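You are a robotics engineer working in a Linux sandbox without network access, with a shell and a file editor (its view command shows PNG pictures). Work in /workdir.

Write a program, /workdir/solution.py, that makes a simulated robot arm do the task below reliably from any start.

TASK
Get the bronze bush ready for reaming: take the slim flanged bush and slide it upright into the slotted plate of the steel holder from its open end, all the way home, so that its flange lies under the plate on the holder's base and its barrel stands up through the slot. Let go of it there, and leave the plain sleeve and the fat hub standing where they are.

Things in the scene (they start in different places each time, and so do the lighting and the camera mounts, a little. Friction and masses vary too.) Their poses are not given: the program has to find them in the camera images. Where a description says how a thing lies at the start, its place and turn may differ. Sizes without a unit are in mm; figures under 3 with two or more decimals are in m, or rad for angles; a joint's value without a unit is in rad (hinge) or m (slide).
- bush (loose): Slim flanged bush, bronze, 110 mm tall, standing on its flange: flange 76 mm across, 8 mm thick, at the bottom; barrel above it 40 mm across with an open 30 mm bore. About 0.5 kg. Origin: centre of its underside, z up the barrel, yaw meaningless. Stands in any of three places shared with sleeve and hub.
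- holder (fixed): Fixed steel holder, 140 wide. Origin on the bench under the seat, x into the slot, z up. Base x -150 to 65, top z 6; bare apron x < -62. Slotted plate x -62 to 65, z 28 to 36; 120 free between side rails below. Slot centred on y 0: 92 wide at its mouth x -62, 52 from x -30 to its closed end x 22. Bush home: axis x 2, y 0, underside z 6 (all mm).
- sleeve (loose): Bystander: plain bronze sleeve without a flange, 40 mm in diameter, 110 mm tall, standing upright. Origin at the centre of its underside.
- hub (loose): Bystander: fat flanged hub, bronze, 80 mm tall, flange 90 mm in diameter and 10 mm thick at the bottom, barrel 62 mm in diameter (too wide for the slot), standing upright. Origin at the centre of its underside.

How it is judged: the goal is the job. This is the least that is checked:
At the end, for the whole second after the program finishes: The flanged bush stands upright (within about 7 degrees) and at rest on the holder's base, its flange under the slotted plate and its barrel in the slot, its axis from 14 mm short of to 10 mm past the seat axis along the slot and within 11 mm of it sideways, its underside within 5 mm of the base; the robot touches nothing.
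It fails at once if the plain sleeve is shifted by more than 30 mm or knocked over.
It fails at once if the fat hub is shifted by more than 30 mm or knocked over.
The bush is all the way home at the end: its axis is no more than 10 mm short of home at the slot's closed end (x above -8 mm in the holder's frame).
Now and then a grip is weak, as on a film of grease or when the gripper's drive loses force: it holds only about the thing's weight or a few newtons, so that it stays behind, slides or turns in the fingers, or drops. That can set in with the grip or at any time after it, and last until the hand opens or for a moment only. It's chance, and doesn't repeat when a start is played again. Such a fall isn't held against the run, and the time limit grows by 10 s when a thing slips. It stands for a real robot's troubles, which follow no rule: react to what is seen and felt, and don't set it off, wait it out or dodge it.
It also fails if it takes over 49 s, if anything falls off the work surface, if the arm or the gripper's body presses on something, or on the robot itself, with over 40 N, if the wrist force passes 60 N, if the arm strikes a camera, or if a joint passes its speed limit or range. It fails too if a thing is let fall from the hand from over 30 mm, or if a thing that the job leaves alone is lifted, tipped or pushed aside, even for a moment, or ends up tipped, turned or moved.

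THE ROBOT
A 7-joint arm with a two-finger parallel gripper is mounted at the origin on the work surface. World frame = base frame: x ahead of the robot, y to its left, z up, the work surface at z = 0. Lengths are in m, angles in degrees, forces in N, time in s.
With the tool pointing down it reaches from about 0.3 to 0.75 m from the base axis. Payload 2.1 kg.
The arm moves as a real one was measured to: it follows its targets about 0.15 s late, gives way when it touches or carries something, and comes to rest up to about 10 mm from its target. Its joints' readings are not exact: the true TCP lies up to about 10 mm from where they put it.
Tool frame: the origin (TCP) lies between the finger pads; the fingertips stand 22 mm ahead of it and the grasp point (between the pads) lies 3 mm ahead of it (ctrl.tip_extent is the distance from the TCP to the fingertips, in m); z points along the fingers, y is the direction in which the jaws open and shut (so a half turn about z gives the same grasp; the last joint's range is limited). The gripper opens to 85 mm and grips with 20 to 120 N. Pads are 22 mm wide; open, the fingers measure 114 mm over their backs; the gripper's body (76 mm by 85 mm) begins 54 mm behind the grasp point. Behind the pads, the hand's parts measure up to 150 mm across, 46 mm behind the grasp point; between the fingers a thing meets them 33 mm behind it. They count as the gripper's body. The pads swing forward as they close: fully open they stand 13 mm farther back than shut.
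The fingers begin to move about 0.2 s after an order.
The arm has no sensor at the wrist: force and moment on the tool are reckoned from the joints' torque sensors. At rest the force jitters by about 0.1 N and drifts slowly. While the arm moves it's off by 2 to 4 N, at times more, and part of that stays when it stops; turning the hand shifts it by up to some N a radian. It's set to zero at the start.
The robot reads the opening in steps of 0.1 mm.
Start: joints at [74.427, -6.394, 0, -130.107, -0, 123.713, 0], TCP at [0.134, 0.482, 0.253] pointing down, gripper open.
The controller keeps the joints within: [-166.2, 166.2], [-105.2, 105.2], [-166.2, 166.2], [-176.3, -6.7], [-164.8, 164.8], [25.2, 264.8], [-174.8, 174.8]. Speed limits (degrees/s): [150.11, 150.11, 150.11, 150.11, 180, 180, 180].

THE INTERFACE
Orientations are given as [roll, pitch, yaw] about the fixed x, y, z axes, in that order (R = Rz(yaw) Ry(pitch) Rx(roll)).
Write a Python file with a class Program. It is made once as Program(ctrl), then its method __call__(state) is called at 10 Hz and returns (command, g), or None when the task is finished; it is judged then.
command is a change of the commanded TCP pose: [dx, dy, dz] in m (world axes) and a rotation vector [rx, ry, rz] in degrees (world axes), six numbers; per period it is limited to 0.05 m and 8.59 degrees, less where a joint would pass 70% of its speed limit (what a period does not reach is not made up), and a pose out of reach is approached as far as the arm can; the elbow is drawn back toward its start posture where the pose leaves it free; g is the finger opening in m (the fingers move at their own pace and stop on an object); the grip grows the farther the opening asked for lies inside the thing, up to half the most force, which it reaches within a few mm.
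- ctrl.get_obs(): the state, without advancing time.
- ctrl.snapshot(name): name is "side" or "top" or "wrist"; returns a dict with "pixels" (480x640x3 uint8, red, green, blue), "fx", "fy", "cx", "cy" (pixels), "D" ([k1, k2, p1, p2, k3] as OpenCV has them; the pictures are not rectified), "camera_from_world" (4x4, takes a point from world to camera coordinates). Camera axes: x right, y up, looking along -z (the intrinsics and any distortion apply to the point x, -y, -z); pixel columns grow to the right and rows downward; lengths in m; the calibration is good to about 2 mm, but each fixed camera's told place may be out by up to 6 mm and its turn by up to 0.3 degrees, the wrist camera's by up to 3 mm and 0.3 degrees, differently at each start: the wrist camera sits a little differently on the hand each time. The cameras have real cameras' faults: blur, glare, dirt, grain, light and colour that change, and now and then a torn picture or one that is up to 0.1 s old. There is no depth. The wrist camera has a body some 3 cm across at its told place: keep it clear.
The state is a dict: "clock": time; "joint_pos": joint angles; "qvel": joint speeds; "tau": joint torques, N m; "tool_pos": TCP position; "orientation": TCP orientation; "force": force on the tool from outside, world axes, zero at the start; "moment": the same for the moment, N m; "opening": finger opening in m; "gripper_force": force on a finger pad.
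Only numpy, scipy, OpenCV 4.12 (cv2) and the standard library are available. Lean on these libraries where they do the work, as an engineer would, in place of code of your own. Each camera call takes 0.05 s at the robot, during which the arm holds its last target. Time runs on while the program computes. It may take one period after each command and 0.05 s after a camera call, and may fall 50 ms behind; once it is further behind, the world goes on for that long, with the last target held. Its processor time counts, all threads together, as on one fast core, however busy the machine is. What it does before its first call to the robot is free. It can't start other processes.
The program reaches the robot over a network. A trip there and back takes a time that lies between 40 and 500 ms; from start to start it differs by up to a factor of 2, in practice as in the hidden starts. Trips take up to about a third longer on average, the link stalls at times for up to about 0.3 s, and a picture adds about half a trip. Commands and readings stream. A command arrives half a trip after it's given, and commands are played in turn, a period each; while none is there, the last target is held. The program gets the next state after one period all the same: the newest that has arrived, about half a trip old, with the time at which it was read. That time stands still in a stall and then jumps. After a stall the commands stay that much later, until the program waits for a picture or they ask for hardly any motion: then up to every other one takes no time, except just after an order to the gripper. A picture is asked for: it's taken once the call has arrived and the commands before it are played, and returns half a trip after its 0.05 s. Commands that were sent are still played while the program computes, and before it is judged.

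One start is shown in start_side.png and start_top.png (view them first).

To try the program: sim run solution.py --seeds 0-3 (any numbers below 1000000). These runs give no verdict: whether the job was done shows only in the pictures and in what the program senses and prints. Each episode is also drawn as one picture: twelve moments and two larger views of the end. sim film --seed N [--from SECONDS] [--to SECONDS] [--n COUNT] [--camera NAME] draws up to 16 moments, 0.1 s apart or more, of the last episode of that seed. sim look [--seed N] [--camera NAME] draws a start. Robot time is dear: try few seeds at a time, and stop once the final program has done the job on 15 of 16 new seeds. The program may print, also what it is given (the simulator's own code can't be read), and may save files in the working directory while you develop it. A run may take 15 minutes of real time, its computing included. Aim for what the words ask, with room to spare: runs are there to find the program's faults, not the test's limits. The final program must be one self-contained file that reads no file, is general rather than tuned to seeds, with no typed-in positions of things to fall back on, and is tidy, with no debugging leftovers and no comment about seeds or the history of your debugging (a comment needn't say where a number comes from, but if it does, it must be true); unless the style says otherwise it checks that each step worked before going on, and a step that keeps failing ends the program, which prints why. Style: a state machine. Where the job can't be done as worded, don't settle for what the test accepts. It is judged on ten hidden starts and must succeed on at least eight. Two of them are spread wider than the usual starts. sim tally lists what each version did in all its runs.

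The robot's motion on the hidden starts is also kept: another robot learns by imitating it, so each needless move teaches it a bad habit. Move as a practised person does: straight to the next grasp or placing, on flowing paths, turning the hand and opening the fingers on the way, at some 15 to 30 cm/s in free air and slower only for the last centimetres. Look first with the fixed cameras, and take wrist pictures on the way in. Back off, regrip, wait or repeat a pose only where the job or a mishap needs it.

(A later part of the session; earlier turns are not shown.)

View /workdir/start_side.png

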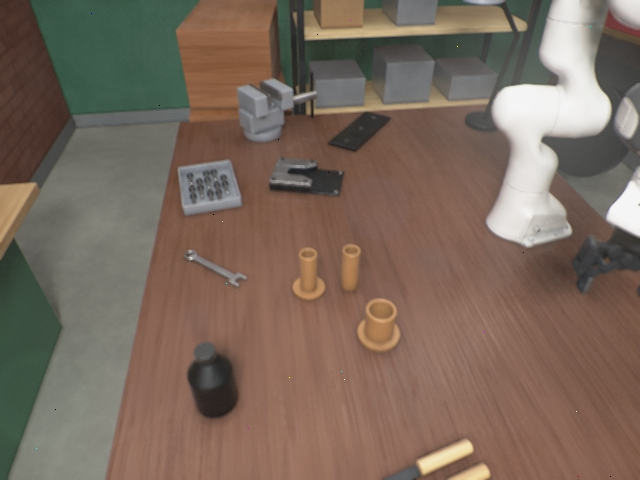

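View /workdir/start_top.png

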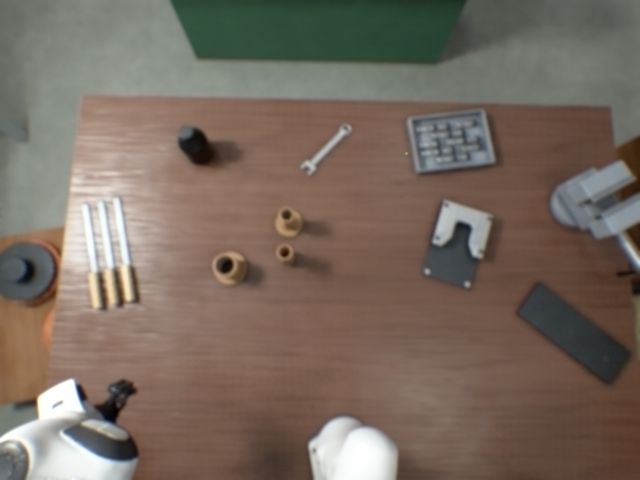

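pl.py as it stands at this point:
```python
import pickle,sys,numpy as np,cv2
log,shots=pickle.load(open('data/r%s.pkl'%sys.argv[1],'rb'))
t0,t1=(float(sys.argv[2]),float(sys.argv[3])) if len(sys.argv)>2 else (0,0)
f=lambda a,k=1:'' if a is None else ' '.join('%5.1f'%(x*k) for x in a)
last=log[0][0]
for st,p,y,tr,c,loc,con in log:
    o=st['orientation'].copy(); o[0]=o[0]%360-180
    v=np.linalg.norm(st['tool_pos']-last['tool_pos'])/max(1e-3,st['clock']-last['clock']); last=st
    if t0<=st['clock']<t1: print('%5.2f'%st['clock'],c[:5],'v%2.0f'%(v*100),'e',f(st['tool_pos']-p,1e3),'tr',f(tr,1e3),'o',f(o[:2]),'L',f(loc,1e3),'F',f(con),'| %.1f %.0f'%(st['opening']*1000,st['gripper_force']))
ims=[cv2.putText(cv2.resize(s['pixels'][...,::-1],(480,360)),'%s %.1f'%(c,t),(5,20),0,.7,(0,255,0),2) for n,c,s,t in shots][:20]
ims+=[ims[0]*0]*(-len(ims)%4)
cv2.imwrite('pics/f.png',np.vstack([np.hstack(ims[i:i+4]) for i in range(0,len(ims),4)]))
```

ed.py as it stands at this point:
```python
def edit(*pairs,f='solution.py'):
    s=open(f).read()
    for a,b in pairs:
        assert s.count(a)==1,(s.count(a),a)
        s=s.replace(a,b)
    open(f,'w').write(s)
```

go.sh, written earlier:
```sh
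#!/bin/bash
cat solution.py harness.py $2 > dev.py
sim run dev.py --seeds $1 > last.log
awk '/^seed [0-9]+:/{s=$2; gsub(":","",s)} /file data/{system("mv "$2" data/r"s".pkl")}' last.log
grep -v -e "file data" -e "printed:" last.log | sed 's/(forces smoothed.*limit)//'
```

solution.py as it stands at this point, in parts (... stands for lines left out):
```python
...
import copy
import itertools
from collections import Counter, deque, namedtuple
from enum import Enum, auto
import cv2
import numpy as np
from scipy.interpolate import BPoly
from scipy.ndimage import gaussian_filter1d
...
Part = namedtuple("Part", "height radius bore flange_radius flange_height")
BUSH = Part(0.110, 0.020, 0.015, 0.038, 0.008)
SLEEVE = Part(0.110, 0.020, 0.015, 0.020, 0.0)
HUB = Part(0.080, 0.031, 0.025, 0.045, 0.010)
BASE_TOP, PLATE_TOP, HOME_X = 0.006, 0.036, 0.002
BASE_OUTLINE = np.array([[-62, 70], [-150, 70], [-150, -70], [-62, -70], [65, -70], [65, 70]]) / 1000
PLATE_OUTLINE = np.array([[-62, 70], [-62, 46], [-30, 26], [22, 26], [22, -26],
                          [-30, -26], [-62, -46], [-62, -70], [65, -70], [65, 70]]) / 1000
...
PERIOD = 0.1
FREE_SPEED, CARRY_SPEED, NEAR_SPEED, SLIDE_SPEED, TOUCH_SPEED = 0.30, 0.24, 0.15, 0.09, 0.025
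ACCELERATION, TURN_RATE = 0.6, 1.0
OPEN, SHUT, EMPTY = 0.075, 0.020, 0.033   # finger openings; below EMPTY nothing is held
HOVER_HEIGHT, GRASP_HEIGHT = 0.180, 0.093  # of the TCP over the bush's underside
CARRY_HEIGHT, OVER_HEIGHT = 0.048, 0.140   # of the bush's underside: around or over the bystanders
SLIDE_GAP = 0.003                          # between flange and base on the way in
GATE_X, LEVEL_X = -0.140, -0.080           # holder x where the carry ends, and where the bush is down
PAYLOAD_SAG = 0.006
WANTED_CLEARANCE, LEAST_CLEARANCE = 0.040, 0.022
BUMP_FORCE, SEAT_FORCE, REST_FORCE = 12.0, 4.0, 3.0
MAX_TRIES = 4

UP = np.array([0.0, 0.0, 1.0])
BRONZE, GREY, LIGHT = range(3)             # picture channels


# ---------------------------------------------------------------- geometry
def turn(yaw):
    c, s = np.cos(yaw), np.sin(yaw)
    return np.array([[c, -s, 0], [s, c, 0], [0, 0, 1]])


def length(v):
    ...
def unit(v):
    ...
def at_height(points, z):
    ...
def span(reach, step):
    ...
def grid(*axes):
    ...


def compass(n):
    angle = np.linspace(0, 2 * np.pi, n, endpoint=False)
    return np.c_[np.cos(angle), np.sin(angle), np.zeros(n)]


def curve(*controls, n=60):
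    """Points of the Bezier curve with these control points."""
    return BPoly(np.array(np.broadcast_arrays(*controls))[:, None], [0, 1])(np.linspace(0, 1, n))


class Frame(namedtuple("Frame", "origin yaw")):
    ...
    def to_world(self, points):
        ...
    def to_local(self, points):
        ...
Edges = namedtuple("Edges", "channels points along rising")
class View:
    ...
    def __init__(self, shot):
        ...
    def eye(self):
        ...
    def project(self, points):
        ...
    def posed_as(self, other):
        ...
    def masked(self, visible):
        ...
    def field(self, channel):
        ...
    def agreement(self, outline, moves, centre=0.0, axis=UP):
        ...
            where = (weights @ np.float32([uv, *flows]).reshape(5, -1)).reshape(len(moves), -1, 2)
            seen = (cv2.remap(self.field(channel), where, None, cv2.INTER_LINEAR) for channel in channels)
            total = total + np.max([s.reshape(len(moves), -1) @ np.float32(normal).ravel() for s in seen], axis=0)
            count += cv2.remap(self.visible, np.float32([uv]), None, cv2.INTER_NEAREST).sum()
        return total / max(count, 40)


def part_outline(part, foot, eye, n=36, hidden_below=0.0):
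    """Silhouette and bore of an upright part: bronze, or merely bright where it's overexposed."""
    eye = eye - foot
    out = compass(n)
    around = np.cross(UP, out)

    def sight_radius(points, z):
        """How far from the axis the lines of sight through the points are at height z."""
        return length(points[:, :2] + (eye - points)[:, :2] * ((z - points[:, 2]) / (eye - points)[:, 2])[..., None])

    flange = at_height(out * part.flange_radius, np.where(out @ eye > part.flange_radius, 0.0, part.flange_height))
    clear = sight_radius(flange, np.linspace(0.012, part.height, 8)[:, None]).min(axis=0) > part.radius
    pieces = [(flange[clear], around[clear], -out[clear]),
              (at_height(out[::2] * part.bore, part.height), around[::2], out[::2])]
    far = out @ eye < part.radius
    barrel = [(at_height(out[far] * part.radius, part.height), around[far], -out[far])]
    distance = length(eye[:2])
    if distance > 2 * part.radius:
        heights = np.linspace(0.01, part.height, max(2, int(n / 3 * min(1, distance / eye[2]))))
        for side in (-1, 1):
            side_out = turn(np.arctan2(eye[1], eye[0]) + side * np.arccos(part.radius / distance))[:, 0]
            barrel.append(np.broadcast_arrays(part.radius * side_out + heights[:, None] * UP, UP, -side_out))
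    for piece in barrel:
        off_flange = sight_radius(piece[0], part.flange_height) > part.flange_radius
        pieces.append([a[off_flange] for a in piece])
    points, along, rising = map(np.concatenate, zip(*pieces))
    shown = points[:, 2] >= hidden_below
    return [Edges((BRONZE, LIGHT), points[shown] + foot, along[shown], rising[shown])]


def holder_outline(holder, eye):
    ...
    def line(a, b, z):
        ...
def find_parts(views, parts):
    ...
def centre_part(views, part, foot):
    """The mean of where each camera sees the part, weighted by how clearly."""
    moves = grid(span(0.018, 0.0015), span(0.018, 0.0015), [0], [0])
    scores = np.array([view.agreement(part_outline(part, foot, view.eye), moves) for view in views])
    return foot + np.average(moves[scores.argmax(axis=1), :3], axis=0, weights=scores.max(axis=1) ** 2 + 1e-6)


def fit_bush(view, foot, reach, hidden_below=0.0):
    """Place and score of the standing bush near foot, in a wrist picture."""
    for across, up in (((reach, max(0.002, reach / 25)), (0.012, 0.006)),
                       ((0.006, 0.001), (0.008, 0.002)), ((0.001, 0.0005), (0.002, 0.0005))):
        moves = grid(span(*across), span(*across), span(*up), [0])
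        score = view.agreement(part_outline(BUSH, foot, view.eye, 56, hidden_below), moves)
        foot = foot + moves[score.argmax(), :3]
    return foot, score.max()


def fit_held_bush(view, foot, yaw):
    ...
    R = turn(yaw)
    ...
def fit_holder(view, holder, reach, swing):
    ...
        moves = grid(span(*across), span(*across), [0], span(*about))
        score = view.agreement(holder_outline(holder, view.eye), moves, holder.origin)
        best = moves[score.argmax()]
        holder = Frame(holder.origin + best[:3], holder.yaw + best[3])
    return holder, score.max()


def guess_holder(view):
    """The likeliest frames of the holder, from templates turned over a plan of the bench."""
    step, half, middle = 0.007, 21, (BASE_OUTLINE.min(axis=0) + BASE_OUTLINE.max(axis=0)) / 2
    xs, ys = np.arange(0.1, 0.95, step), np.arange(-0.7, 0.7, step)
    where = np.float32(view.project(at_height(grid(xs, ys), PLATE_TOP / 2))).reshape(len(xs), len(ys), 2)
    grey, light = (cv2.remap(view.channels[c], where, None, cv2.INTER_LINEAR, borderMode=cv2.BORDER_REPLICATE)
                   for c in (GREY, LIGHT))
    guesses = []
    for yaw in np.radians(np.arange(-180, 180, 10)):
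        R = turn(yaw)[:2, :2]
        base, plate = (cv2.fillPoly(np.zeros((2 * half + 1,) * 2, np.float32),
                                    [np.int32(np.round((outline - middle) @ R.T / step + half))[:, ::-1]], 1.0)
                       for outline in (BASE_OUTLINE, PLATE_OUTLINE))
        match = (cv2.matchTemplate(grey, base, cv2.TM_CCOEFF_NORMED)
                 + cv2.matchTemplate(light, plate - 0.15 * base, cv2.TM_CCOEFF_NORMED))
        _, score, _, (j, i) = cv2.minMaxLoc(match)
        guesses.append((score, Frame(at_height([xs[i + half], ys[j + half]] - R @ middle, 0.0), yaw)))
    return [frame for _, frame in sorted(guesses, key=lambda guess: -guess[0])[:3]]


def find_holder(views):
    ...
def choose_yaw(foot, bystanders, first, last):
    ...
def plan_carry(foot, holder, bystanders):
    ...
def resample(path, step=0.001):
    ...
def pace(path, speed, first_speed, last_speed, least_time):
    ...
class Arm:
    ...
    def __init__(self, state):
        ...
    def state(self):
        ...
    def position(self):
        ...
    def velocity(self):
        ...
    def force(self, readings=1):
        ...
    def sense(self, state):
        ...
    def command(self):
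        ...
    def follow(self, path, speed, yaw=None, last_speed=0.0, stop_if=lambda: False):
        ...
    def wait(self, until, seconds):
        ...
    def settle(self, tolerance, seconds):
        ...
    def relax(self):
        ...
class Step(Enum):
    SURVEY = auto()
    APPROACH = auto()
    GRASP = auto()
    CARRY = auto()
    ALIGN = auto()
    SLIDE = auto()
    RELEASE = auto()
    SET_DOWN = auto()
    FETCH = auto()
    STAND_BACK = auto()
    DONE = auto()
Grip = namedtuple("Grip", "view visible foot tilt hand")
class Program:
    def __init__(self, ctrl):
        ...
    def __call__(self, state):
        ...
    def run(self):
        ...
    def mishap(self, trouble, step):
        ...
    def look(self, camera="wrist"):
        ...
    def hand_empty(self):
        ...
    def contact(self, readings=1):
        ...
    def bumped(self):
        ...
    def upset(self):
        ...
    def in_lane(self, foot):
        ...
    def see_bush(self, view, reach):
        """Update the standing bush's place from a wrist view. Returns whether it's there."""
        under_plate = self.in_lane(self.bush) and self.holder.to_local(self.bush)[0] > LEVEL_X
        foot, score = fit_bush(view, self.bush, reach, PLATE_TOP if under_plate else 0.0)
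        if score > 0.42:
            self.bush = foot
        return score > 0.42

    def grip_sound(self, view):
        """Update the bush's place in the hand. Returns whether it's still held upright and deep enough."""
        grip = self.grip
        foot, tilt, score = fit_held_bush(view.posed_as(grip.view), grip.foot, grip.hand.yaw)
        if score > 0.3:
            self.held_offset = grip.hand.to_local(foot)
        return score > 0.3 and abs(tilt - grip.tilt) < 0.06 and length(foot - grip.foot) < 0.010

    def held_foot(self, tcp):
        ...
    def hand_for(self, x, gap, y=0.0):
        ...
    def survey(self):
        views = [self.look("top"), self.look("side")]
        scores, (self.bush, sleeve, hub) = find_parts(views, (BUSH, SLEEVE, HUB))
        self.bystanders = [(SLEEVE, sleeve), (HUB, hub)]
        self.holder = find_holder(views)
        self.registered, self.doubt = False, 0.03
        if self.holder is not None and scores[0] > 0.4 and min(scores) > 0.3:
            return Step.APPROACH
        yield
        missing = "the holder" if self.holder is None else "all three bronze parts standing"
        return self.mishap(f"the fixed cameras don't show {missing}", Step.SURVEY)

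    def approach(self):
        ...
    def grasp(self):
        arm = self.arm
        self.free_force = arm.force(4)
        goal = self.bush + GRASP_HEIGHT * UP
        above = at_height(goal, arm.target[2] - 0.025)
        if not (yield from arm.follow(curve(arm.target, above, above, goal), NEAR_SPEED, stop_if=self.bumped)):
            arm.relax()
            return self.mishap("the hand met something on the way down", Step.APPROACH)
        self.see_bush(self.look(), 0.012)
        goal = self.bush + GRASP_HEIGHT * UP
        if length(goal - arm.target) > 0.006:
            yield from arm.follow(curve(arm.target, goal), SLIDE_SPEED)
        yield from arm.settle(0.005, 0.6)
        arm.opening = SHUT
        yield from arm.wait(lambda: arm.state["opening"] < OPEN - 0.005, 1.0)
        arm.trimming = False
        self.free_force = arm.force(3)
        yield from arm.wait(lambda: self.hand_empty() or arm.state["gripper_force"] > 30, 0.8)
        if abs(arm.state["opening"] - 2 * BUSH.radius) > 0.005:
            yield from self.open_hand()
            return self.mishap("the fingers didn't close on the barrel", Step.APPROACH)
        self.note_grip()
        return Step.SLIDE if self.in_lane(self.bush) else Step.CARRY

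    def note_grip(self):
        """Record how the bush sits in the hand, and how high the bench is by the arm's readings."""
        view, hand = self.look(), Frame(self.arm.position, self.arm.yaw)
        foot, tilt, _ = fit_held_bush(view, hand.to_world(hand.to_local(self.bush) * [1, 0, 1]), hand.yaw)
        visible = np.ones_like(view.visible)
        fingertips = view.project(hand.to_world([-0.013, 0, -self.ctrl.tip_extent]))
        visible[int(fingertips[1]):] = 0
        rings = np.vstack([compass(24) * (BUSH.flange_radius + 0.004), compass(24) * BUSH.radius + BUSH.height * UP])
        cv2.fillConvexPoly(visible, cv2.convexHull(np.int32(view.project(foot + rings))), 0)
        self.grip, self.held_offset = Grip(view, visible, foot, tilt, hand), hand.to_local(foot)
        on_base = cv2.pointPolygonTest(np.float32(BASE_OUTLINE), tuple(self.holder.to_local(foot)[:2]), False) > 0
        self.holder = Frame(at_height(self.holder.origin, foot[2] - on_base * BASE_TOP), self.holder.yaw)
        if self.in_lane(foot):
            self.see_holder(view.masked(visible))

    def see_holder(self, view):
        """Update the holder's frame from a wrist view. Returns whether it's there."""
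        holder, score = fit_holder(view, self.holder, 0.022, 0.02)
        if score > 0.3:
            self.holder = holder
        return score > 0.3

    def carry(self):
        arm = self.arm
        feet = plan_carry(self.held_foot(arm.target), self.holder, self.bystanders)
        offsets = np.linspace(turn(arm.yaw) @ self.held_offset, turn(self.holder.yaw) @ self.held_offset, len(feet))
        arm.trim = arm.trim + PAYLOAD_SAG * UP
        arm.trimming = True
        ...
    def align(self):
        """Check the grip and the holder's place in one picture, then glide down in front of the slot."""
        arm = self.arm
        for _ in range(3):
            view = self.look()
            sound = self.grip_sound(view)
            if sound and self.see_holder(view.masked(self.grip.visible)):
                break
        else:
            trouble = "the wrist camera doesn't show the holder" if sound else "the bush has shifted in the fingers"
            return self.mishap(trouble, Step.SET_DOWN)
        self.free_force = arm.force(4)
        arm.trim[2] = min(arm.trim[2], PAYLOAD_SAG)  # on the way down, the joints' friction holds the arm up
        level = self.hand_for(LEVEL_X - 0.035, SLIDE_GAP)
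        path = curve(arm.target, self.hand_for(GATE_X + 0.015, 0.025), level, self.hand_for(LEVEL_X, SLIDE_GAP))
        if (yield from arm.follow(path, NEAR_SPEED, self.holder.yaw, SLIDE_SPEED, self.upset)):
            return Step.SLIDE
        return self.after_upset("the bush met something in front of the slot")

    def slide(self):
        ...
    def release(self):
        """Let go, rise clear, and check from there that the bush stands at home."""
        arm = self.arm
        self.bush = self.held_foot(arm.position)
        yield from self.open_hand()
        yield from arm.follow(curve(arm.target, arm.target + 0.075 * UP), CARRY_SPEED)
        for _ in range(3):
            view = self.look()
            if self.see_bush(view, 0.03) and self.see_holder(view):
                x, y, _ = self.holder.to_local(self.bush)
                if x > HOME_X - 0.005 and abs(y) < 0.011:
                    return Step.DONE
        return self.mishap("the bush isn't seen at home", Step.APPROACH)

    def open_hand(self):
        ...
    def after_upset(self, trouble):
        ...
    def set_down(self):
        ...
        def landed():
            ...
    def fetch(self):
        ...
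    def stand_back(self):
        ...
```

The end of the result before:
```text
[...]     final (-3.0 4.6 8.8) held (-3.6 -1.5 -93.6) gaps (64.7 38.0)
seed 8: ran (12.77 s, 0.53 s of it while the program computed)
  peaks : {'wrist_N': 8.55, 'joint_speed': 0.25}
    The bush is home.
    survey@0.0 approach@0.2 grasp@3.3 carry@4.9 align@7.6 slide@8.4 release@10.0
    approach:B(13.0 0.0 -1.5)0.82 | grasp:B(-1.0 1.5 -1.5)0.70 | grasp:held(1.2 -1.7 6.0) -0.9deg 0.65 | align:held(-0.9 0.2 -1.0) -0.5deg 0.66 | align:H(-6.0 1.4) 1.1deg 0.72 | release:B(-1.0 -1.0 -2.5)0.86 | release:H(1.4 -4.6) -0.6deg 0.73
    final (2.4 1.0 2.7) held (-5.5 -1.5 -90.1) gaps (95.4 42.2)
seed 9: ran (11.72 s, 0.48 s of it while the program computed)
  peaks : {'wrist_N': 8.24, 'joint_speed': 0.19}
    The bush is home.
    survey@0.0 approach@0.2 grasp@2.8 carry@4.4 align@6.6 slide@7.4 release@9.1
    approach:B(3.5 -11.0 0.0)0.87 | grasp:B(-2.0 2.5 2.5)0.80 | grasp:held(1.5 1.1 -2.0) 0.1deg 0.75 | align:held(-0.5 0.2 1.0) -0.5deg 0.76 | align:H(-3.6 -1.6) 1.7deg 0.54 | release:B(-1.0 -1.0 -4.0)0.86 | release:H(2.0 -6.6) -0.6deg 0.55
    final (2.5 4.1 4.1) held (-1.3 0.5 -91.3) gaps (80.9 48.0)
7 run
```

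```bash
cd /workdir; python3 pl.py 7 7.5 10.5;  python3 pl.py 6 8.3 11; cat > tf.py <<'E'
from solution import *
import pickle,sys
np.set_printoptions(precision=1,suppress=True)
def draw(im,v,edges,k=2,col=(0,255,0)):
    for e in edges:
        for p in v.project(e[1]): cv2.circle(im,(int((p[0]+.5)*k),int((p[1]+.5)*k)),1,col,-1)
ims=[]
for sd in sys.argv[1:]:
    log,shots=pickle.load(open(f'data/r{sd}.pkl','rb'))
    H=find_holder([View(shots[0][2]),View(shots[1][2])]); H=Frame(H.origin+[.006,-.012,.002],H.yaw+.015)
    s=[x[2] for x in shots if x[1]=='release'][0]; v=View(s)
    print(sd,[ (z,round(float(fit_holder(v,Frame(at_height(H.origin,z/1e3),H.yaw),.022,.02)[1]),2)) for z in (-4,0,4,8,12)])
    H,sc=fit_holder(v,H,.022,.02); f,s2=fit_bush(v,H.to_world([0,0,.006]),.03,PLATE_TOP); print(H.to_local(f)*1e3)
    im=cv2.resize(cv2.undistort(s['pixels'],v.K,s['D'])[...,::-1],None,fx=2,fy=2)
    draw(im,v,holder_outline(H,v.eye),col=(0,0,255)); draw(im,v,part_outline(BUSH,f,v.eye,56)); ims.append(im[100:700,220:820])
cv2.imwrite('pics/f.png',np.vstack([np.hstack(ims[i:i+3]) for i in range(0,len(ims),3)]))
E
python3 tf.py 0 4 5 6 7 9
```

View /workdir/pics/f.png

```text
 7.56 slide v15 e -42.0  14.3  13.0 tr   6.2   1.8   5.1 o  -0.6   0.5 L -115.7   0.7  21.9 F  -1.6  -0.8   0.4 | 38.2 61
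 7.66 slide v15 e -37.1  12.4   6.6 tr   6.1   1.7   4.7 o  -0.8   0.5 L -101.9   0.4  15.3 F  -0.7   0.4  -0.6 | 38.2 61
 7.77 slide v15 e -30.2  10.6   3.6 tr   6.0   1.6   4.2 o  -0.9   0.3 L -86.1   0.8  12.1 F   0.1  -0.8  -0.2 | 38.2 61
 7.86 slide v12 e -27.5  10.1   2.9 tr   5.9   1.4   3.9 o  -0.9  -0.1 L -74.8   1.2  11.2 F   0.0  -0.4   0.2 | 38.2 61
 7.97 slide v10 e -25.5   9.7   2.8 tr   5.7   1.2   3.5 o  -0.9  -0.4 L -64.2   1.4  10.8 F  -1.6  -0.4   0.2 | 38.2 61
 8.06 slide v 9 e -26.2   9.8   2.8 tr   5.7   1.0   3.2 o  -0.9  -0.7 L -56.2   1.3  10.6 F   0.6  -0.9  -0.9 | 38.2 61
 8.17 slide v 9 e -25.4   9.2   2.7 tr   5.7   0.8   2.9 o  -0.9  -1.1 L -46.7   1.0  10.2 F  -1.2  -2.2  -1.2 | 38.2 61
 8.25 slide v 9 e -26.7   9.3   2.5 tr   5.6   0.7   2.6 o  -0.9  -1.2 L -39.4   0.7   9.7 F  -1.6  -1.7  -1.4 | 38.2 61
 8.36 slide v 9 e -22.8   7.7   1.9 tr   5.6   0.7   2.4 o  -0.9  -1.3 L -30.1   0.3   8.9 F   0.5   0.2   1.0 | 38.2 61
 8.47 slide v 9 e -16.3   5.3   2.1 tr   5.6   0.7   2.3 o  -1.0  -1.3 L -20.7   0.1   8.1 F  -0.3  -1.0   0.3 | 38.2 61
 8.57 slide v 8 e -10.7   3.3   2.4 tr   5.6   0.7   2.3 o  -1.0  -1.3 L -12.2  -0.1   7.4 F  -0.6  -1.7   0.6 | 38.2 61
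 8.65 slide v 7 e  -7.5   2.2   2.7 tr   5.6   0.7   2.3 o  -1.0  -1.3 L  -6.3  -0.2   6.7 F  -1.2  -1.4   0.6 | 38.2 61
 8.77 slide v 4 e  -4.9   1.5   3.4 tr   5.6   0.7   2.3 o  -1.0  -1.1 L  -1.1  -0.1   6.4 F  -0.4  -1.5   2.0 | 38.2 61
 8.87 slide v 2 e  -5.5   1.9   4.5 tr   5.6   0.7   2.3 o  -1.0  -1.0 L   0.7   0.1   6.5 F  -2.7  -0.2   1.7 | 38.2 61
 8.96 slide v 0 e  -7.6   2.5   4.6 tr   5.6   0.7   2.3 o  -0.9  -0.8 L   1.0   0.0   6.6 F  -4.2  -0.4   4.3 | 38.2 61
 9.07 slide v 0 e  -9.6   3.0   4.7 tr   5.6   0.7   2.3 o  -0.8  -0.5 L   1.4  -0.0   6.7 F  -6.3  -0.1   5.6 | 38.2 62
 9.17 relea v 1 e   0.0   0.0   0.0 tr   0.0   0.0   0.0 o  -0.8  -0.3 L   2.0  -0.0   6.8 F  -7.4  -0.3   6.4 | 38.2 61
 9.27 relea v 1 e   1.4  -0.4   0.1 tr   0.0   0.0   0.0 o  -0.7  -0.2 L   3.4   0.0   6.9 F  -7.5  -1.5   6.3 | 38.2 60
 9.36 relea v 0 e   1.6  -0.6   0.2 tr   0.0   0.0   0.0 o  -0.7   0.1 L   3.7  -0.1   7.0 F  -6.8  -1.9   6.5 | 38.2 60
 9.47 relea v 1 e   1.1  -0.5  -0.1 tr   0.0   0.0   0.0 o  -0.6   0.2 L   3.2  -0.2   6.7 F  -1.9  -0.9   3.8 | 40.6 0
 9.56 relea v 1 e   0.4  -0.1  -3.1 tr   0.0   0.0   0.0 o  -0.6   0.3 L   2.4   0.0   6.0 F  -2.0   0.2   4.6 | 53.9 0
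 9.65 relea v 1 e   0.3   0.3 -10.3 tr   0.0   0.0   0.0 o  -0.5   0.3 L   2.2   0.4   5.8 F  -1.8   0.2   5.6 | 67.2 0
 9.77 relea v 0 e   0.3   0.6 -22.2 tr   0.0   0.0   0.0 o  -0.4   0.3 L   2.1   0.7   5.7 F  -1.7  -0.7   5.5 | 75.0 0
 9.87 relea v 0 e   0.3   0.7 -38.6 tr   0.0   0.0   0.0 o  -0.4   0.3 L   2.1   0.7   5.7 F  -1.6  -0.8   5.1 | 75.0 0
 9.96 relea v 3 e   1.6   0.6 -52.8 tr   0.0   0.0   0.0 o  -0.2   0.1 L   3.3   1.1   7.9 F  -0.7   0.3   4.2 | 75.0 0
10.06 relea v 9 e   5.3   0.6 -56.4 tr   0.0   0.0   0.0 o   0.0  -0.6 L   6.8   2.2  16.0 F   0.2  -0.1   4.1 | 75.0 0
10.16 relea v15 e   7.9   1.0 -48.8 tr   0.0   0.0   0.0 o   0.3  -1.0 L   9.2   3.3  30.6 F  -0.0  -0.7   1.9 | 75.0 0
10.26 relea v19 e   8.9   1.3 -32.3 tr   0.0   0.0   0.0 o   0.5  -1.1 L  10.0   3.9  49.5 F  -1.2   0.2   4.8 | 75.0 0
10.37 relea v17 e   7.8   1.6 -14.0 tr   0.0   0.0   0.0 o   0.7  -1.2 L   5.6   8.9  80.3 F  -0.3   0.3   4.8 | 75.0 0
 8.36 slide v16 e -43.6   9.1   9.4 tr   6.0  -2.4   5.3 o  -0.7   1.0 L -115.8   3.6  18.3 F  -1.1  -1.2  -0.2 | 38.1 61
 8.46 slide v16 e -37.5   7.4   3.2 tr   6.0  -2.8   5.4 o  -0.9   0.9 L -100.9   2.6  11.9 F  -2.4  -1.4  -1.8 | 38.1 61
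 8.56 slide v15 e -31.2   5.0   1.3 tr   6.0  -3.0   5.4 o  -1.1   0.3 L -85.7   1.1   9.8 F  -0.1  -0.5   0.6 | 38.1 61
 8.67 slide v13 e -26.2   2.5   1.9 tr   5.9  -2.8   5.2 o  -1.4  -0.4 L -71.8  -0.9  10.1 F  -1.2  -0.5  -1.0 | 38.1 61
 8.77 slide v10 e -25.5   1.1   2.7 tr   5.9  -2.5   4.8 o  -1.4  -0.7 L -62.3  -2.1  10.7 F  -0.4  -0.9  -0.0 | 38.1 61
 8.87 slide v 8 e -26.2   0.8   3.3 tr   6.0  -2.1   4.4 o  -1.4  -0.8 L -54.4  -2.4  11.1 F  -0.6  -2.6   0.5 | 38.1 61
 8.97 slide v 8 e -26.7   1.2   3.5 tr   6.0  -1.7   3.9 o  -1.4  -0.8 L -46.3  -2.2  11.0 F   0.2   0.4   0.3 | 38.1 61
 9.06 slide v 8 e -27.5   1.8   3.3 tr   6.1  -1.4   3.5 o  -1.3  -0.8 L -38.6  -1.6  10.5 F   0.5  -0.4   1.4 | 38.1 61
 9.17 slide v 9 e -23.3   1.9   3.6 tr   6.1  -1.3   3.0 o  -1.2  -0.8 L -29.4  -1.0  10.6 F  -2.9  -2.1   0.4 | 38.1 61
 9.26 slide v 9 e -18.0   1.7   4.6 tr   6.1  -1.2   2.5 o  -1.2  -0.8 L -21.6  -0.6  10.6 F   0.5  -2.5   2.7 | 38.1 61
 9.37 slide v 8 e -11.5   1.3   4.6 tr   6.1  -1.2   2.5 o  -1.1  -0.9 L -12.6  -0.1  10.6 F  -0.5  -2.6   3.2 | 38.1 61
 9.46 slide v 7 e  -7.8   1.1   4.5 tr   6.1  -1.2   2.5 o  -1.0  -0.8 L  -6.3   0.1  10.5 F  -0.6  -2.6   4.4 | 38.1 61
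 9.56 slide v 4 e  -6.0   0.9   4.4 tr   6.1  -1.2   2.5 o  -0.9  -0.7 L  -2.1   0.1  10.4 F  -0.0  -1.8   7.6 | 38.2 62
 9.67 slide v 1 e  -7.6   0.8   4.2 tr   6.1  -1.2   2.5 o  -0.7  -0.4 L  -1.1  -0.2  10.2 F  -2.0  -1.3   6.8 | 38.2 61
 9.76 slide v 1 e  -9.7   0.9   4.1 tr   6.1  -1.2   2.5 o  -0.5  -0.2 L  -0.7  -0.3  10.1 F  -3.6  -1.9   7.0 | 38.2 62
 9.81 slide v 0 e -12.0   1.1   4.1 tr   6.1  -1.2   2.5 o  -0.5  -0.0 L  -0.5  -0.4  10.1 F  -4.7  -1.8   6.9 | 38.2 62
 9.96 relea v 0 e   0.0   0.0   0.0 tr   0.0   0.0   0.0 o  -0.2   0.4 L   0.1  -0.6  10.0 F  -7.6  -1.6   7.1 | 38.2 62
10.06 relea v 0 e   0.4  -0.1   0.0 tr   0.0   0.0   0.0 o  -0.1   0.6 L   0.5  -0.6  10.0 F  -9.0  -0.1   7.5 | 38.2 62
10.16 relea v 0 e   0.5  -0.2  -0.1 tr   0.0   0.0   0.0 o  -0.1   0.9 L   0.6  -0.7   9.9 F  -7.9  -0.2   9.7 | 38.2 62
10.26 relea v 1 e  -0.4  -0.3  -0.3 tr   0.0   0.0   0.0 o  -0.0   1.0 L  -0.2  -0.9   9.7 F  -1.4   0.3   4.6 | 39.5 1
10.36 relea v 2 e  -1.1   0.8  -3.8 tr   0.0   0.0   0.0 o   0.2   1.1 L  -1.1   0.1   8.6 F  -1.4  -0.8   5.8 | 53.9 0
10.47 relea v 1 e  -0.9   1.6 -11.0 tr   0.0   0.0   0.0 o   0.3   1.0 L  -1.0   0.9   8.4 F  -1.0  -1.1   5.5 | 69.4 0
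10.48 relea v 0 e  -0.8   1.7 -22.7 tr   0.0   0.0   0.0 o   0.4   1.0 L  -0.9   1.0   8.4 F  -0.7  -0.9   6.0 | 71.8 0
10.67 relea v 0 e  -0.5   1.9 -39.2 tr   0.0   0.0   0.0 o   0.5   0.9 L  -0.7   1.2   8.3 F  -1.4  -1.2   6.2 | 75.0 0
10.75 relea v 0 e  -0.5   1.8 -55.5 tr   0.0   0.0   0.0 o   0.5   0.9 L  -0.6   1.2   8.4 F  -2.1  -1.5   6.0 | 75.0 0
10.86 relea v 3 e   0.7   1.6 -64.2 tr   0.0   0.0   0.0 o   0.5   0.6 L   0.6   1.1  11.5 F  -1.5  -1.1   4.8 | 75.0 0
10.95 relea v 9 e   3.7   0.7 -63.1 tr   0.0   0.0   0.0 o   0.3  -0.1 L   3.7   0.6  19.5 F  -2.0  -1.5   2.3 | 75.0 0
0 [(-4, 0.46), (0, 0.48), (4, 0.59), (8, 0.72), (12, 0.71)]
[  5.6   5.2 -16. ]
4 [(-4, 0.56), (0, 0.7), (4, 0.77), (8, 0.75), (12, 0.52)]
[0.1 7.4 4. ]
5 [(-4, 0.51), (0, 0.62), (4, 0.77), (8, 0.79), (12, 0.67)]
[ 2.7  5.8 -1. ]
6 [(-4, 0.38), (0, 0.39), (4, 0.48), (8, 0.59), (12, 0.63)]
[-5.   4.5 12. ]
7 [(-4, 0.51), (0, 0.62), (4, 0.74), (8, 0.78), (12, 0.72)]
[-1.4  4.3  6. ]
9 [(-4, 0.42), (0, 0.54), (4, 0.68), (8, 0.72), (12, 0.65)]
[3.8 4.5 3. ]
```

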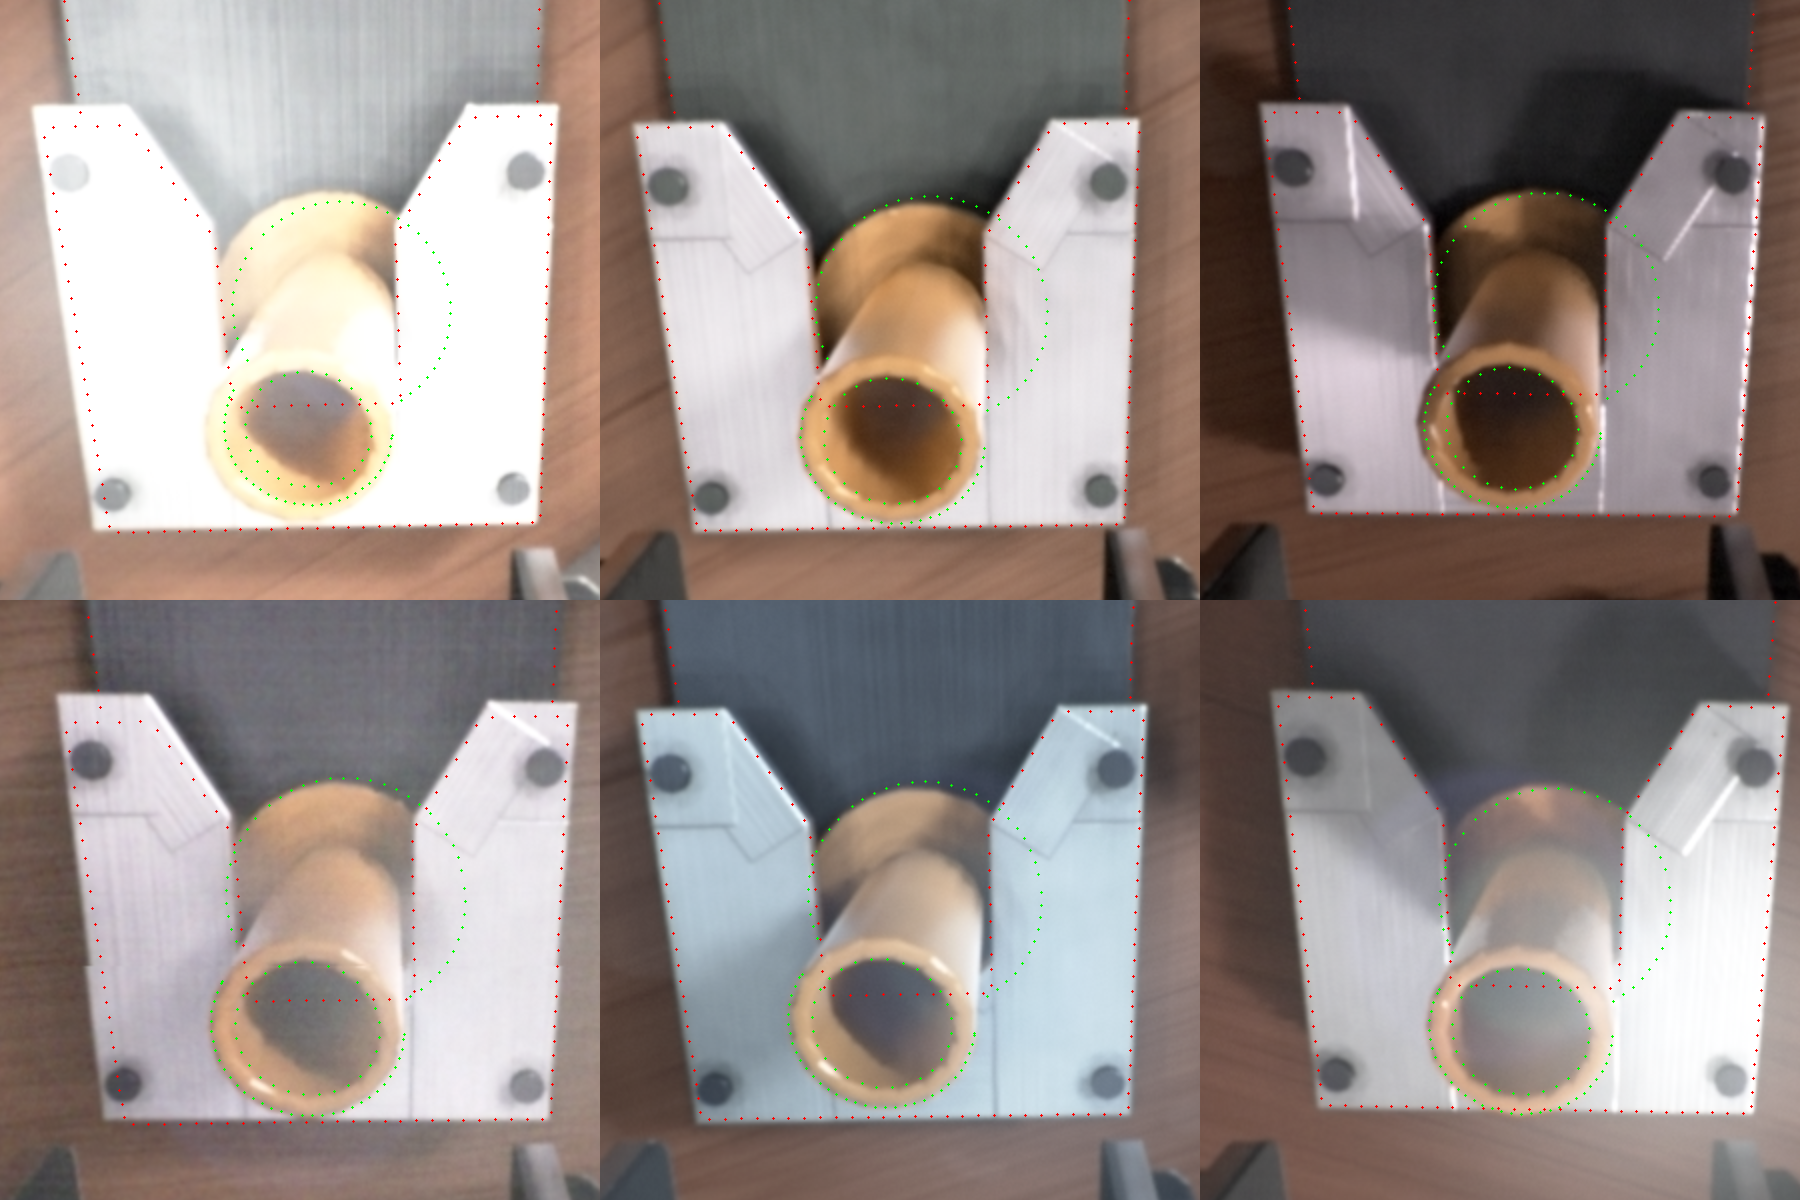

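```bash
cd /workdir; python3 - <<'E'
from ed import edit
s=open('solution.py').read()
a=s.index('def fit_bush'); b=s.index('def guess_holder')
edit(
(s[a:b],'''def bush_outline(foot, eye, holder):
    """The bush's outline without what the holder's plate covers."""
    (edges,) = part_outline(BUSH, foot, eye, 56)
    points, eye = holder.to_local(edges.points), holder.to_local(eye)
    shown = [z > PLATE_TOP or not inside(PLATE_OUTLINE, xy) for z, xy in zip(points[:, 2], sight(points, eye, PLATE_TOP))]
    return [Edges(edges.channels, *(a[shown] for a in edges[1:]))]


def fit_bush(view, foot, holder, reach, lift):
    """Place and score of the standing bush, up to reach beside foot and lift above or below it."""
    for across, up in (((reach, max(0.0015, reach / 25)), (lift, lift / 2)),
                       ((0.005, 0.001), (lift / 2, lift / 6)), ((0.001, 0.0005), (0.001, 0.0005))):
        moves = grid(span(*across), span(*across), span(*up), [0])
        score = view.agreement(bush_outline(foot, view.eye, holder), moves)
        foot = foot + moves[score.argmax(), :3]
    return foot, score.max()


def fit_held_bush(view, foot, tilt, yaw, holder):
    """Foot, tilt about the jaws' axis and score of the gripped bush. In doubt it is as given."""
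    R = turn(yaw)
    swing = -GRASP_HEIGHT * R[:, 0]  # of the foot, per radian of tilt
    upright = foot - tilt * swing
    outline = bush_outline(upright, view.eye, holder)
    best = np.array([0, 0, -0.012, tilt])
    for search in (grid(span(0.012, 0.0015), span(0.004, 0.002), span(0.018, 0.003), span(0.2, 0.025)),
                   grid(span(0.0015, 0.0005), span(0.001, 0.0005), span(0.003, 0.001), span(0.024, 0.008))):
        moves = best + np.c_[search[:, :3] @ R.T, search[:, 3]]
        score = view.agreement(outline, moves, upright + GRASP_HEIGHT * UP, R[:, 1])
        pick = np.argmax(score - np.minimum(10 * length(moves[:, :3]), 0.06))
        best = moves[pick]
    return upright + best[:3] + best[3] * swing, best[3], score[pick]


def fit_holder(view, holder, reach, swing, lift=0.0):
    """Frame and score of the holder, up to reach beside the frame given, swing about it and lift above it."""
    for across, up, about in (((reach, 0.002), (lift, 0.006), (swing, 0.02)),
                              ((0.0028, 0.0007), (lift / 4, 0.0015), (0.015, 0.005))):
        moves = grid(span(*across), span(*across), span(*up), span(*about))
        score = view.agreement(holder_outline(holder, view.eye), moves, holder.origin)
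        best = moves[score.argmax()]
        holder = Frame(holder.origin + best[:3], holder.yaw + best[3])
    return holder, score.max()


'''),
(", n=36, hidden_below=0.0)",", n=36)"),
('''
    def sight_radius(points, z):
        """How far from the axis the lines of sight through the points are at height z."""
        return length(points[:, :2] + (eye - points)[:, :2] * ((z - points[:, 2]) / (eye - points)[:, 2])[..., None])

''',''),
("sight_radius(flange, np.linspace(0.012, part.height, 8)[:, None])","length(sight(flange, eye, np.linspace(0.012, part.height, 8)[:, None]))"),
("sight_radius(piece[0], part.flange_height)","length(sight(piece[0], eye, part.flange_height))"),
('''    shown = points[:, 2] >= hidden_below
    return [Edges((BRONZE, LIGHT), points[shown] + foot, along[shown], rising[shown])]''','''    return [Edges([BRONZE, LIGHT], points + foot, along, rising)]'''),
('''def curve(''','''def inside(outline, point):
    return cv2.pointPolygonTest(np.float32(outline), (float(point[0]), float(point[1])), False) > 0


def sight(points, eye, z):
    """Where the lines of sight through the points cross the height z."""
    ray = eye - points
    return points[:, :2] + ray[:, :2] * ((z - points[:, 2]) / ray[:, 2])[..., None]


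def curve('''),
('''        under_plate = self.in_lane(self.bush) and self.holder.to_local(self.bush)[0] > LEVEL_X
        foot, score = fit_bush(view, self.bush, reach, PLATE_TOP if under_plate else 0.0)
        if score > 0.42:
            self.bush = foot
        return score > 0.42
''','''        foot, score = fit_bush(view, self.bush, self.holder, reach, 0.012)
        if score > CLEAR_SCORE:
            self.bush = at_height(foot, max(foot[2], -0.002))
        return score > CLEAR_SCORE

    def see_holder(self, view):
        """Update the holder's frame from a wrist view. Returns whether it's there."""
        holder, score = fit_holder(view, self.holder, 0.022, 0.02)
        if score > FAINT_SCORE:
            self.holder = holder
        return score > FAINT_SCORE

    def see_home(self, view):
        """Whether the bush stands at the slot's end, both measured in the one wrist view."""
        holder, holder_score = fit_holder(view, self.holder, 0.012, 0.02, 0.018)
        x, y, _ = self.holder.to_local(self.bush)
        foot, score = fit_bush(view, holder.to_world([x, y, BASE_TOP]), holder, 0.03, 0.004)
        if holder_score < FAINT_SCORE or score < FAINT_SCORE:
            return False
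        x, y, _ = holder.to_local(foot)
        self.bush = self.holder.to_world([x, y, BASE_TOP])
        return x > HOME_X - 0.006 and abs(y) < 0.011
'''),
('''    def see_holder(self, view):
        """Update the holder's frame from a wrist view. Returns whether it's there."""
        holder, score = fit_holder(view, self.holder, 0.022, 0.02)
        if score > 0.3:
            self.holder = holder
        return score > 0.3

''',''),
('''grip.foot, grip.hand.yaw)
        if score > 0.3:''','''grip.foot, grip.tilt, grip.hand.yaw, self.holder)
        if score > FAINT_SCORE:'''),
("return score > 0.3 and","return score > FAINT_SCORE and"),
("scores[0] > 0.4 and min(scores) > 0.3","scores[0] > CLEAR_SCORE and min(scores) > FAINT_SCORE"),
("# picture channels\n","# picture channels\nCLEAR_SCORE, FAINT_SCORE = 0.4, 0.3        # outline scores from which a thing counts as seen\n"),
('''        foot, tilt, _ = fit_held_bush(view, hand.to_world(hand.to_local(self.bush) * [1, 0, 1]), hand.yaw)''',
'''        centred = hand.to_world(hand.to_local(self.bush) * [1, 0, 1])
        foot, tilt, _ = fit_held_bush(view, centred, 0.0, hand.yaw, self.holder)'''),
("cv2.pointPolygonTest(np.float32(BASE_OUTLINE), tuple(self.holder.to_local(foot)[:2]), False) > 0","inside(BASE_OUTLINE, self.holder.to_local(foot))"),
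('''        goal = self.bush + GRASP_HEIGHT * UP
        if length''','''        goal = at_height(self.bush, goal[2])
        if length'''),
('''        for _ in range(3):
            view = self.look()
            if self.see_bush(view, 0.03) and self.see_holder(view):
                x, y, _ = self.holder.to_local(self.bush)
                if x > HOME_X - 0.005 and abs(y) < 0.011:
                    return Step.DONE
''','''        if any(self.see_home(self.look()) for _ in range(3)):
            return Step.DONE
'''),
)
edit(("    print(sd,[","    #print(sd,["),("fit_holder(v,H,.022,.02); f,s2=fit_bush(v,H.to_world([0,0,.006]),.03,PLATE_TOP); print(H.to_local(f)*1e3)","fit_holder(v,H,.022,.02,.018); f,s2=fit_bush(v,H.to_world([0,0,.006]),H,.03,.004); print(sd,H.origin[2],H.to_local(f)*1e3,sc,s2)"),("part_outline(BUSH,f,v.eye,56)","bush_outline(f,v.eye,H)"),f='tf.py')
E
python3 tf.py 1 2 3 8 8 8 0 4 5 6 7 9;  ./go.sh 10-17 | grep -v drawn
```

```text
1 0.008 [3.2 3.3 1.2] 0.7474008 0.6921495
2 0.008 [2.  1.6 1. ] 0.6485291 0.7946131
3 0.0095 [ 4.   0.  -0.5] 0.7695689 0.8298958
8 0.008 [ 2.7  0.  -1. ] 0.807132 0.8220743
8 0.008 [ 2.7  0.  -1. ] 0.807132 0.8220743
8 0.008 [ 2.7  0.  -1. ] 0.807132 0.8220743
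0 0.0095 [ 2.5  6.3 -1. ] 0.7279575 0.507986
4 0.005 [ 1.9  7.2 -0.3] 0.7690755 0.70946586
5 0.006500000000000001 [ 2.6  6.3 -1. ] 0.797895 0.65948796
6 0.011 [1.9 4.3 1.5] 0.63688445 0.7049369
7 0.008 [ 1.9  3.8 -1. ] 0.78756857 0.84945613
9 0.008 [ 4.9  4.6 -0.3] 0.7176988 0.7678075
seed 10: ran (12.79 s, 0.47 s of it while the program computed)
  peaks : {'wrist_N': 6.58, 'joint_speed': 0.21}
    The bush is home.
    survey@0.0 approach@0.2 grasp@3.2 carry@5.2 align@7.5 slide@8.3 release@9.9
    approach:B(12.5 -14.0 -3.0)0.79 | grasp:B(-2.5 1.5 0.5)0.57 | grasp:held(0.1 -3.6 -1.0) -0.5deg 0.60 | align:held(-0.6 0.6 1.0) 0.0deg 0.66 | align:H(-6.0 -4.0) 1.1deg 0.62 | release:H(-3.9 -2.7) 0.0deg 0.80 | release:B(3.5 3.0 -6.5)0.75
    final (3.0 5.2 6.0) held (-5.9 -3.0 -89.9) gaps (110.3 49.9)
seed 11: ran (16.8 s, 0.46 s of it while the program computed)
  peaks : {'wrist_N': 8.84, 'joint_speed': 0.2}
    5.5 s: the bush slipped out of the fingers; next FETCH.
    The bush is home.
    survey@0.0 approach@0.2 grasp@3.5 carry@5.3 fetch@5.5 approach@5.6 approach@6.5 grasp@7.2 carry@8.9 align@11.5 slide@12.3 release@13.9
    approach:B(15.5 -7.0 -5.0)0.79 | grasp:B(-3.5 2.5 4.5)0.54 | grasp:held(0.9 -0.6 -1.0) -1.0deg 0.63 | approach:B(-40.0 37.0 -5.0)0.83 | approach:B(1.5 0.5 0.5)0.80 | grasp:B(-0.5 2.0 3.0)0.53 | grasp:held(0.9 1.2 1.0) -1.0deg 0.64 | align:held(0.7 -1.7 -4.0) -1.0deg 0.68 | align:H(-8.7 0.1) 1.7deg 0.65 | release:H(-5.3 -4.7) -1.1deg 0.78 | release:B(4.0 5.5 -7.0)0.70
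    final (2.1 7.5 6.0) held (-1.6 0.5 -97.7) gaps (36.5 123.9)
seed 12: ran (12.11 s, 0.49 s of it while the program computed)
  peaks : {'wrist_N': 7.35, 'joint_speed': 0.26}
    The bush is home.
    survey@0.0 approach@0.3 grasp@3.3 carry@4.9 align@6.8 slide@7.6 release@9.3
    approach:B(9.0 -11.5 -2.0)0.87 | grasp:B(-2.5 3.5 5.0)0.71 | grasp:held(0.8 -0.8 1.0) -0.9deg 0.63 | align:held(0.2 -0.1 0.0) -1.4deg 0.60 | align:H(-4.7 4.6) 0.3deg 0.59 | release:H(-4.0 -3.3) 0.0deg 0.77 | release:B(1.5 3.5 -7.0)0.71
    final (3.7 4.5 6.0) held (-3.3 -0.5 -86.6) gaps (40.1 66.8)
seed 13: ran (12.23 s, 0.57 s of it while the program computed)
  peaks : {'wrist_N': 8.16, 'joint_speed': 0.2}
    The bush is home.
    survey@0.0 approach@0.3 grasp@2.9 carry@4.6 align@7.0 slide@7.9 release@9.5
    approach:B(6.5 -4.5 0.5)0.84 | grasp:B(-1.5 2.0 -1.0)0.70 | grasp:held(0.3 0.8 1.0) 0.5deg 0.69 | align:held(-0.1 0.6 0.0) 0.1deg 0.64 | align:H(-2.0 -4.7) 0.6deg 0.63 | release:H(-5.3 -2.0) 0.0deg 0.79 | release:B(3.5 2.5 -7.0)0.72
    final (3.8 3.6 6.0) held (-2.6 1.0 -92.5) gaps (88.2 58.2)
seed 14: ran (13.52 s, 0.59 s of it while the program computed)
  peaks : {'wrist_N': 6.25, 'joint_speed': 0.26}
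    The bush is home.
    survey@0.0 approach@0.2 grasp@2.8 carry@4.3 align@8.2 slide@9.1 release@10.7
    approach:B(9.5 -6.5 0.0)0.85 | grasp:B(-2.5 2.5 2.5)0.70 | grasp:held(0.5 0.8 1.0) -0.5deg 0.66 | align:held(0.2 0.1 0.0) -0.9deg 0.72 | align:H(-13.4 -3.3) 1.4deg 0.71 | release:H(0.7 -4.7) -0.6deg 0.69 | release:B(-2.0 3.0 -4.7)0.79
    final (4.5 1.1 6.0) held (-3.5 0.5 -89.5) gaps (41.6 44.9)
seed 15: ran (13.9 s, 0.68 s of it while the program computed)
  peaks : {'wrist_N': 8.42, 'joint_speed': 0.3}
    The bush is home.
    survey@0.0 approach@0.2 grasp@3.1 carry@4.9 align@7.9 slide@8.9 release@10.8
    approach:B(12.0 -8.0 0.0)0.79 | grasp:B(-3.0 2.0 3.5)0.62 | grasp:held(2.0 -2.9 1.0) 0.0deg 0.70 | align:held(0.9 0.8 -2.0) -0.5deg 0.59 | align:H(-8.7 -4.1) 0.3deg 0.53 | release:H(-4.6 -2.7) 0.0deg 0.78 | release:B(3.0 3.5 -7.0)0.62
    final (2.2 6.1 6.0) held (-4.8 -3.5 -89.9) gaps (34.2 86.2)
seed 16: ran (12.09 s, 0.42 s of it while the program computed)
  peaks : {'wrist_N': 8.26, 'joint_speed': 0.28}
    The bush is home.
    survey@0.0 approach@0.2 grasp@3.0 carry@4.6 align@6.5 slide@7.4 release@9.2
    approach:B(12.5 -1.5 0.0)0.82 | grasp:B(-2.5 2.0 4.0)0.67 | grasp:held(1.4 -0.2 0.0) -0.5deg 0.65 | align:held(0.3 -0.4 0.0) -1.0deg 0.71 | align:H(-4.7 -3.3) 0.3deg 0.62 | release:H(-2.7 -2.7) 0.3deg 0.78 | release:B(1.5 2.0 -7.0)0.81
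    final (3.4 1.8 6.0) held (-4.7 -1.0 -88.6) gaps (72.6 38.4)
seed 17: ran (13.25 s, 0.63 s of it while the program computed)
  peaks : {'wrist_N': 10.13, 'joint_speed': 0.29}
    The bush is home.
    survey@0.0 approach@0.2 grasp@2.9 carry@4.6 align@8.0 slide@8.9 release@10.5
    approach:B(18.0 -7.0 -7.0)0.85 | grasp:B(-4.5 1.0 -1.0)0.60 | grasp:held(1.3 -2.2 1.0) -1.0deg 0.63 | align:held(-0.8 0.6 2.0) -0.5deg 0.64 | align:H(-6.6 -2.0) 1.4deg 0.62 | release:H(-6.6 -4.0) -0.9deg 0.78 | release:B(3.0 5.5 -7.0)0.79
    final (3.4 4.8 6.0) held (-4.4 -1.5 -90.0) gaps (34.7 188.3)
8 run
```

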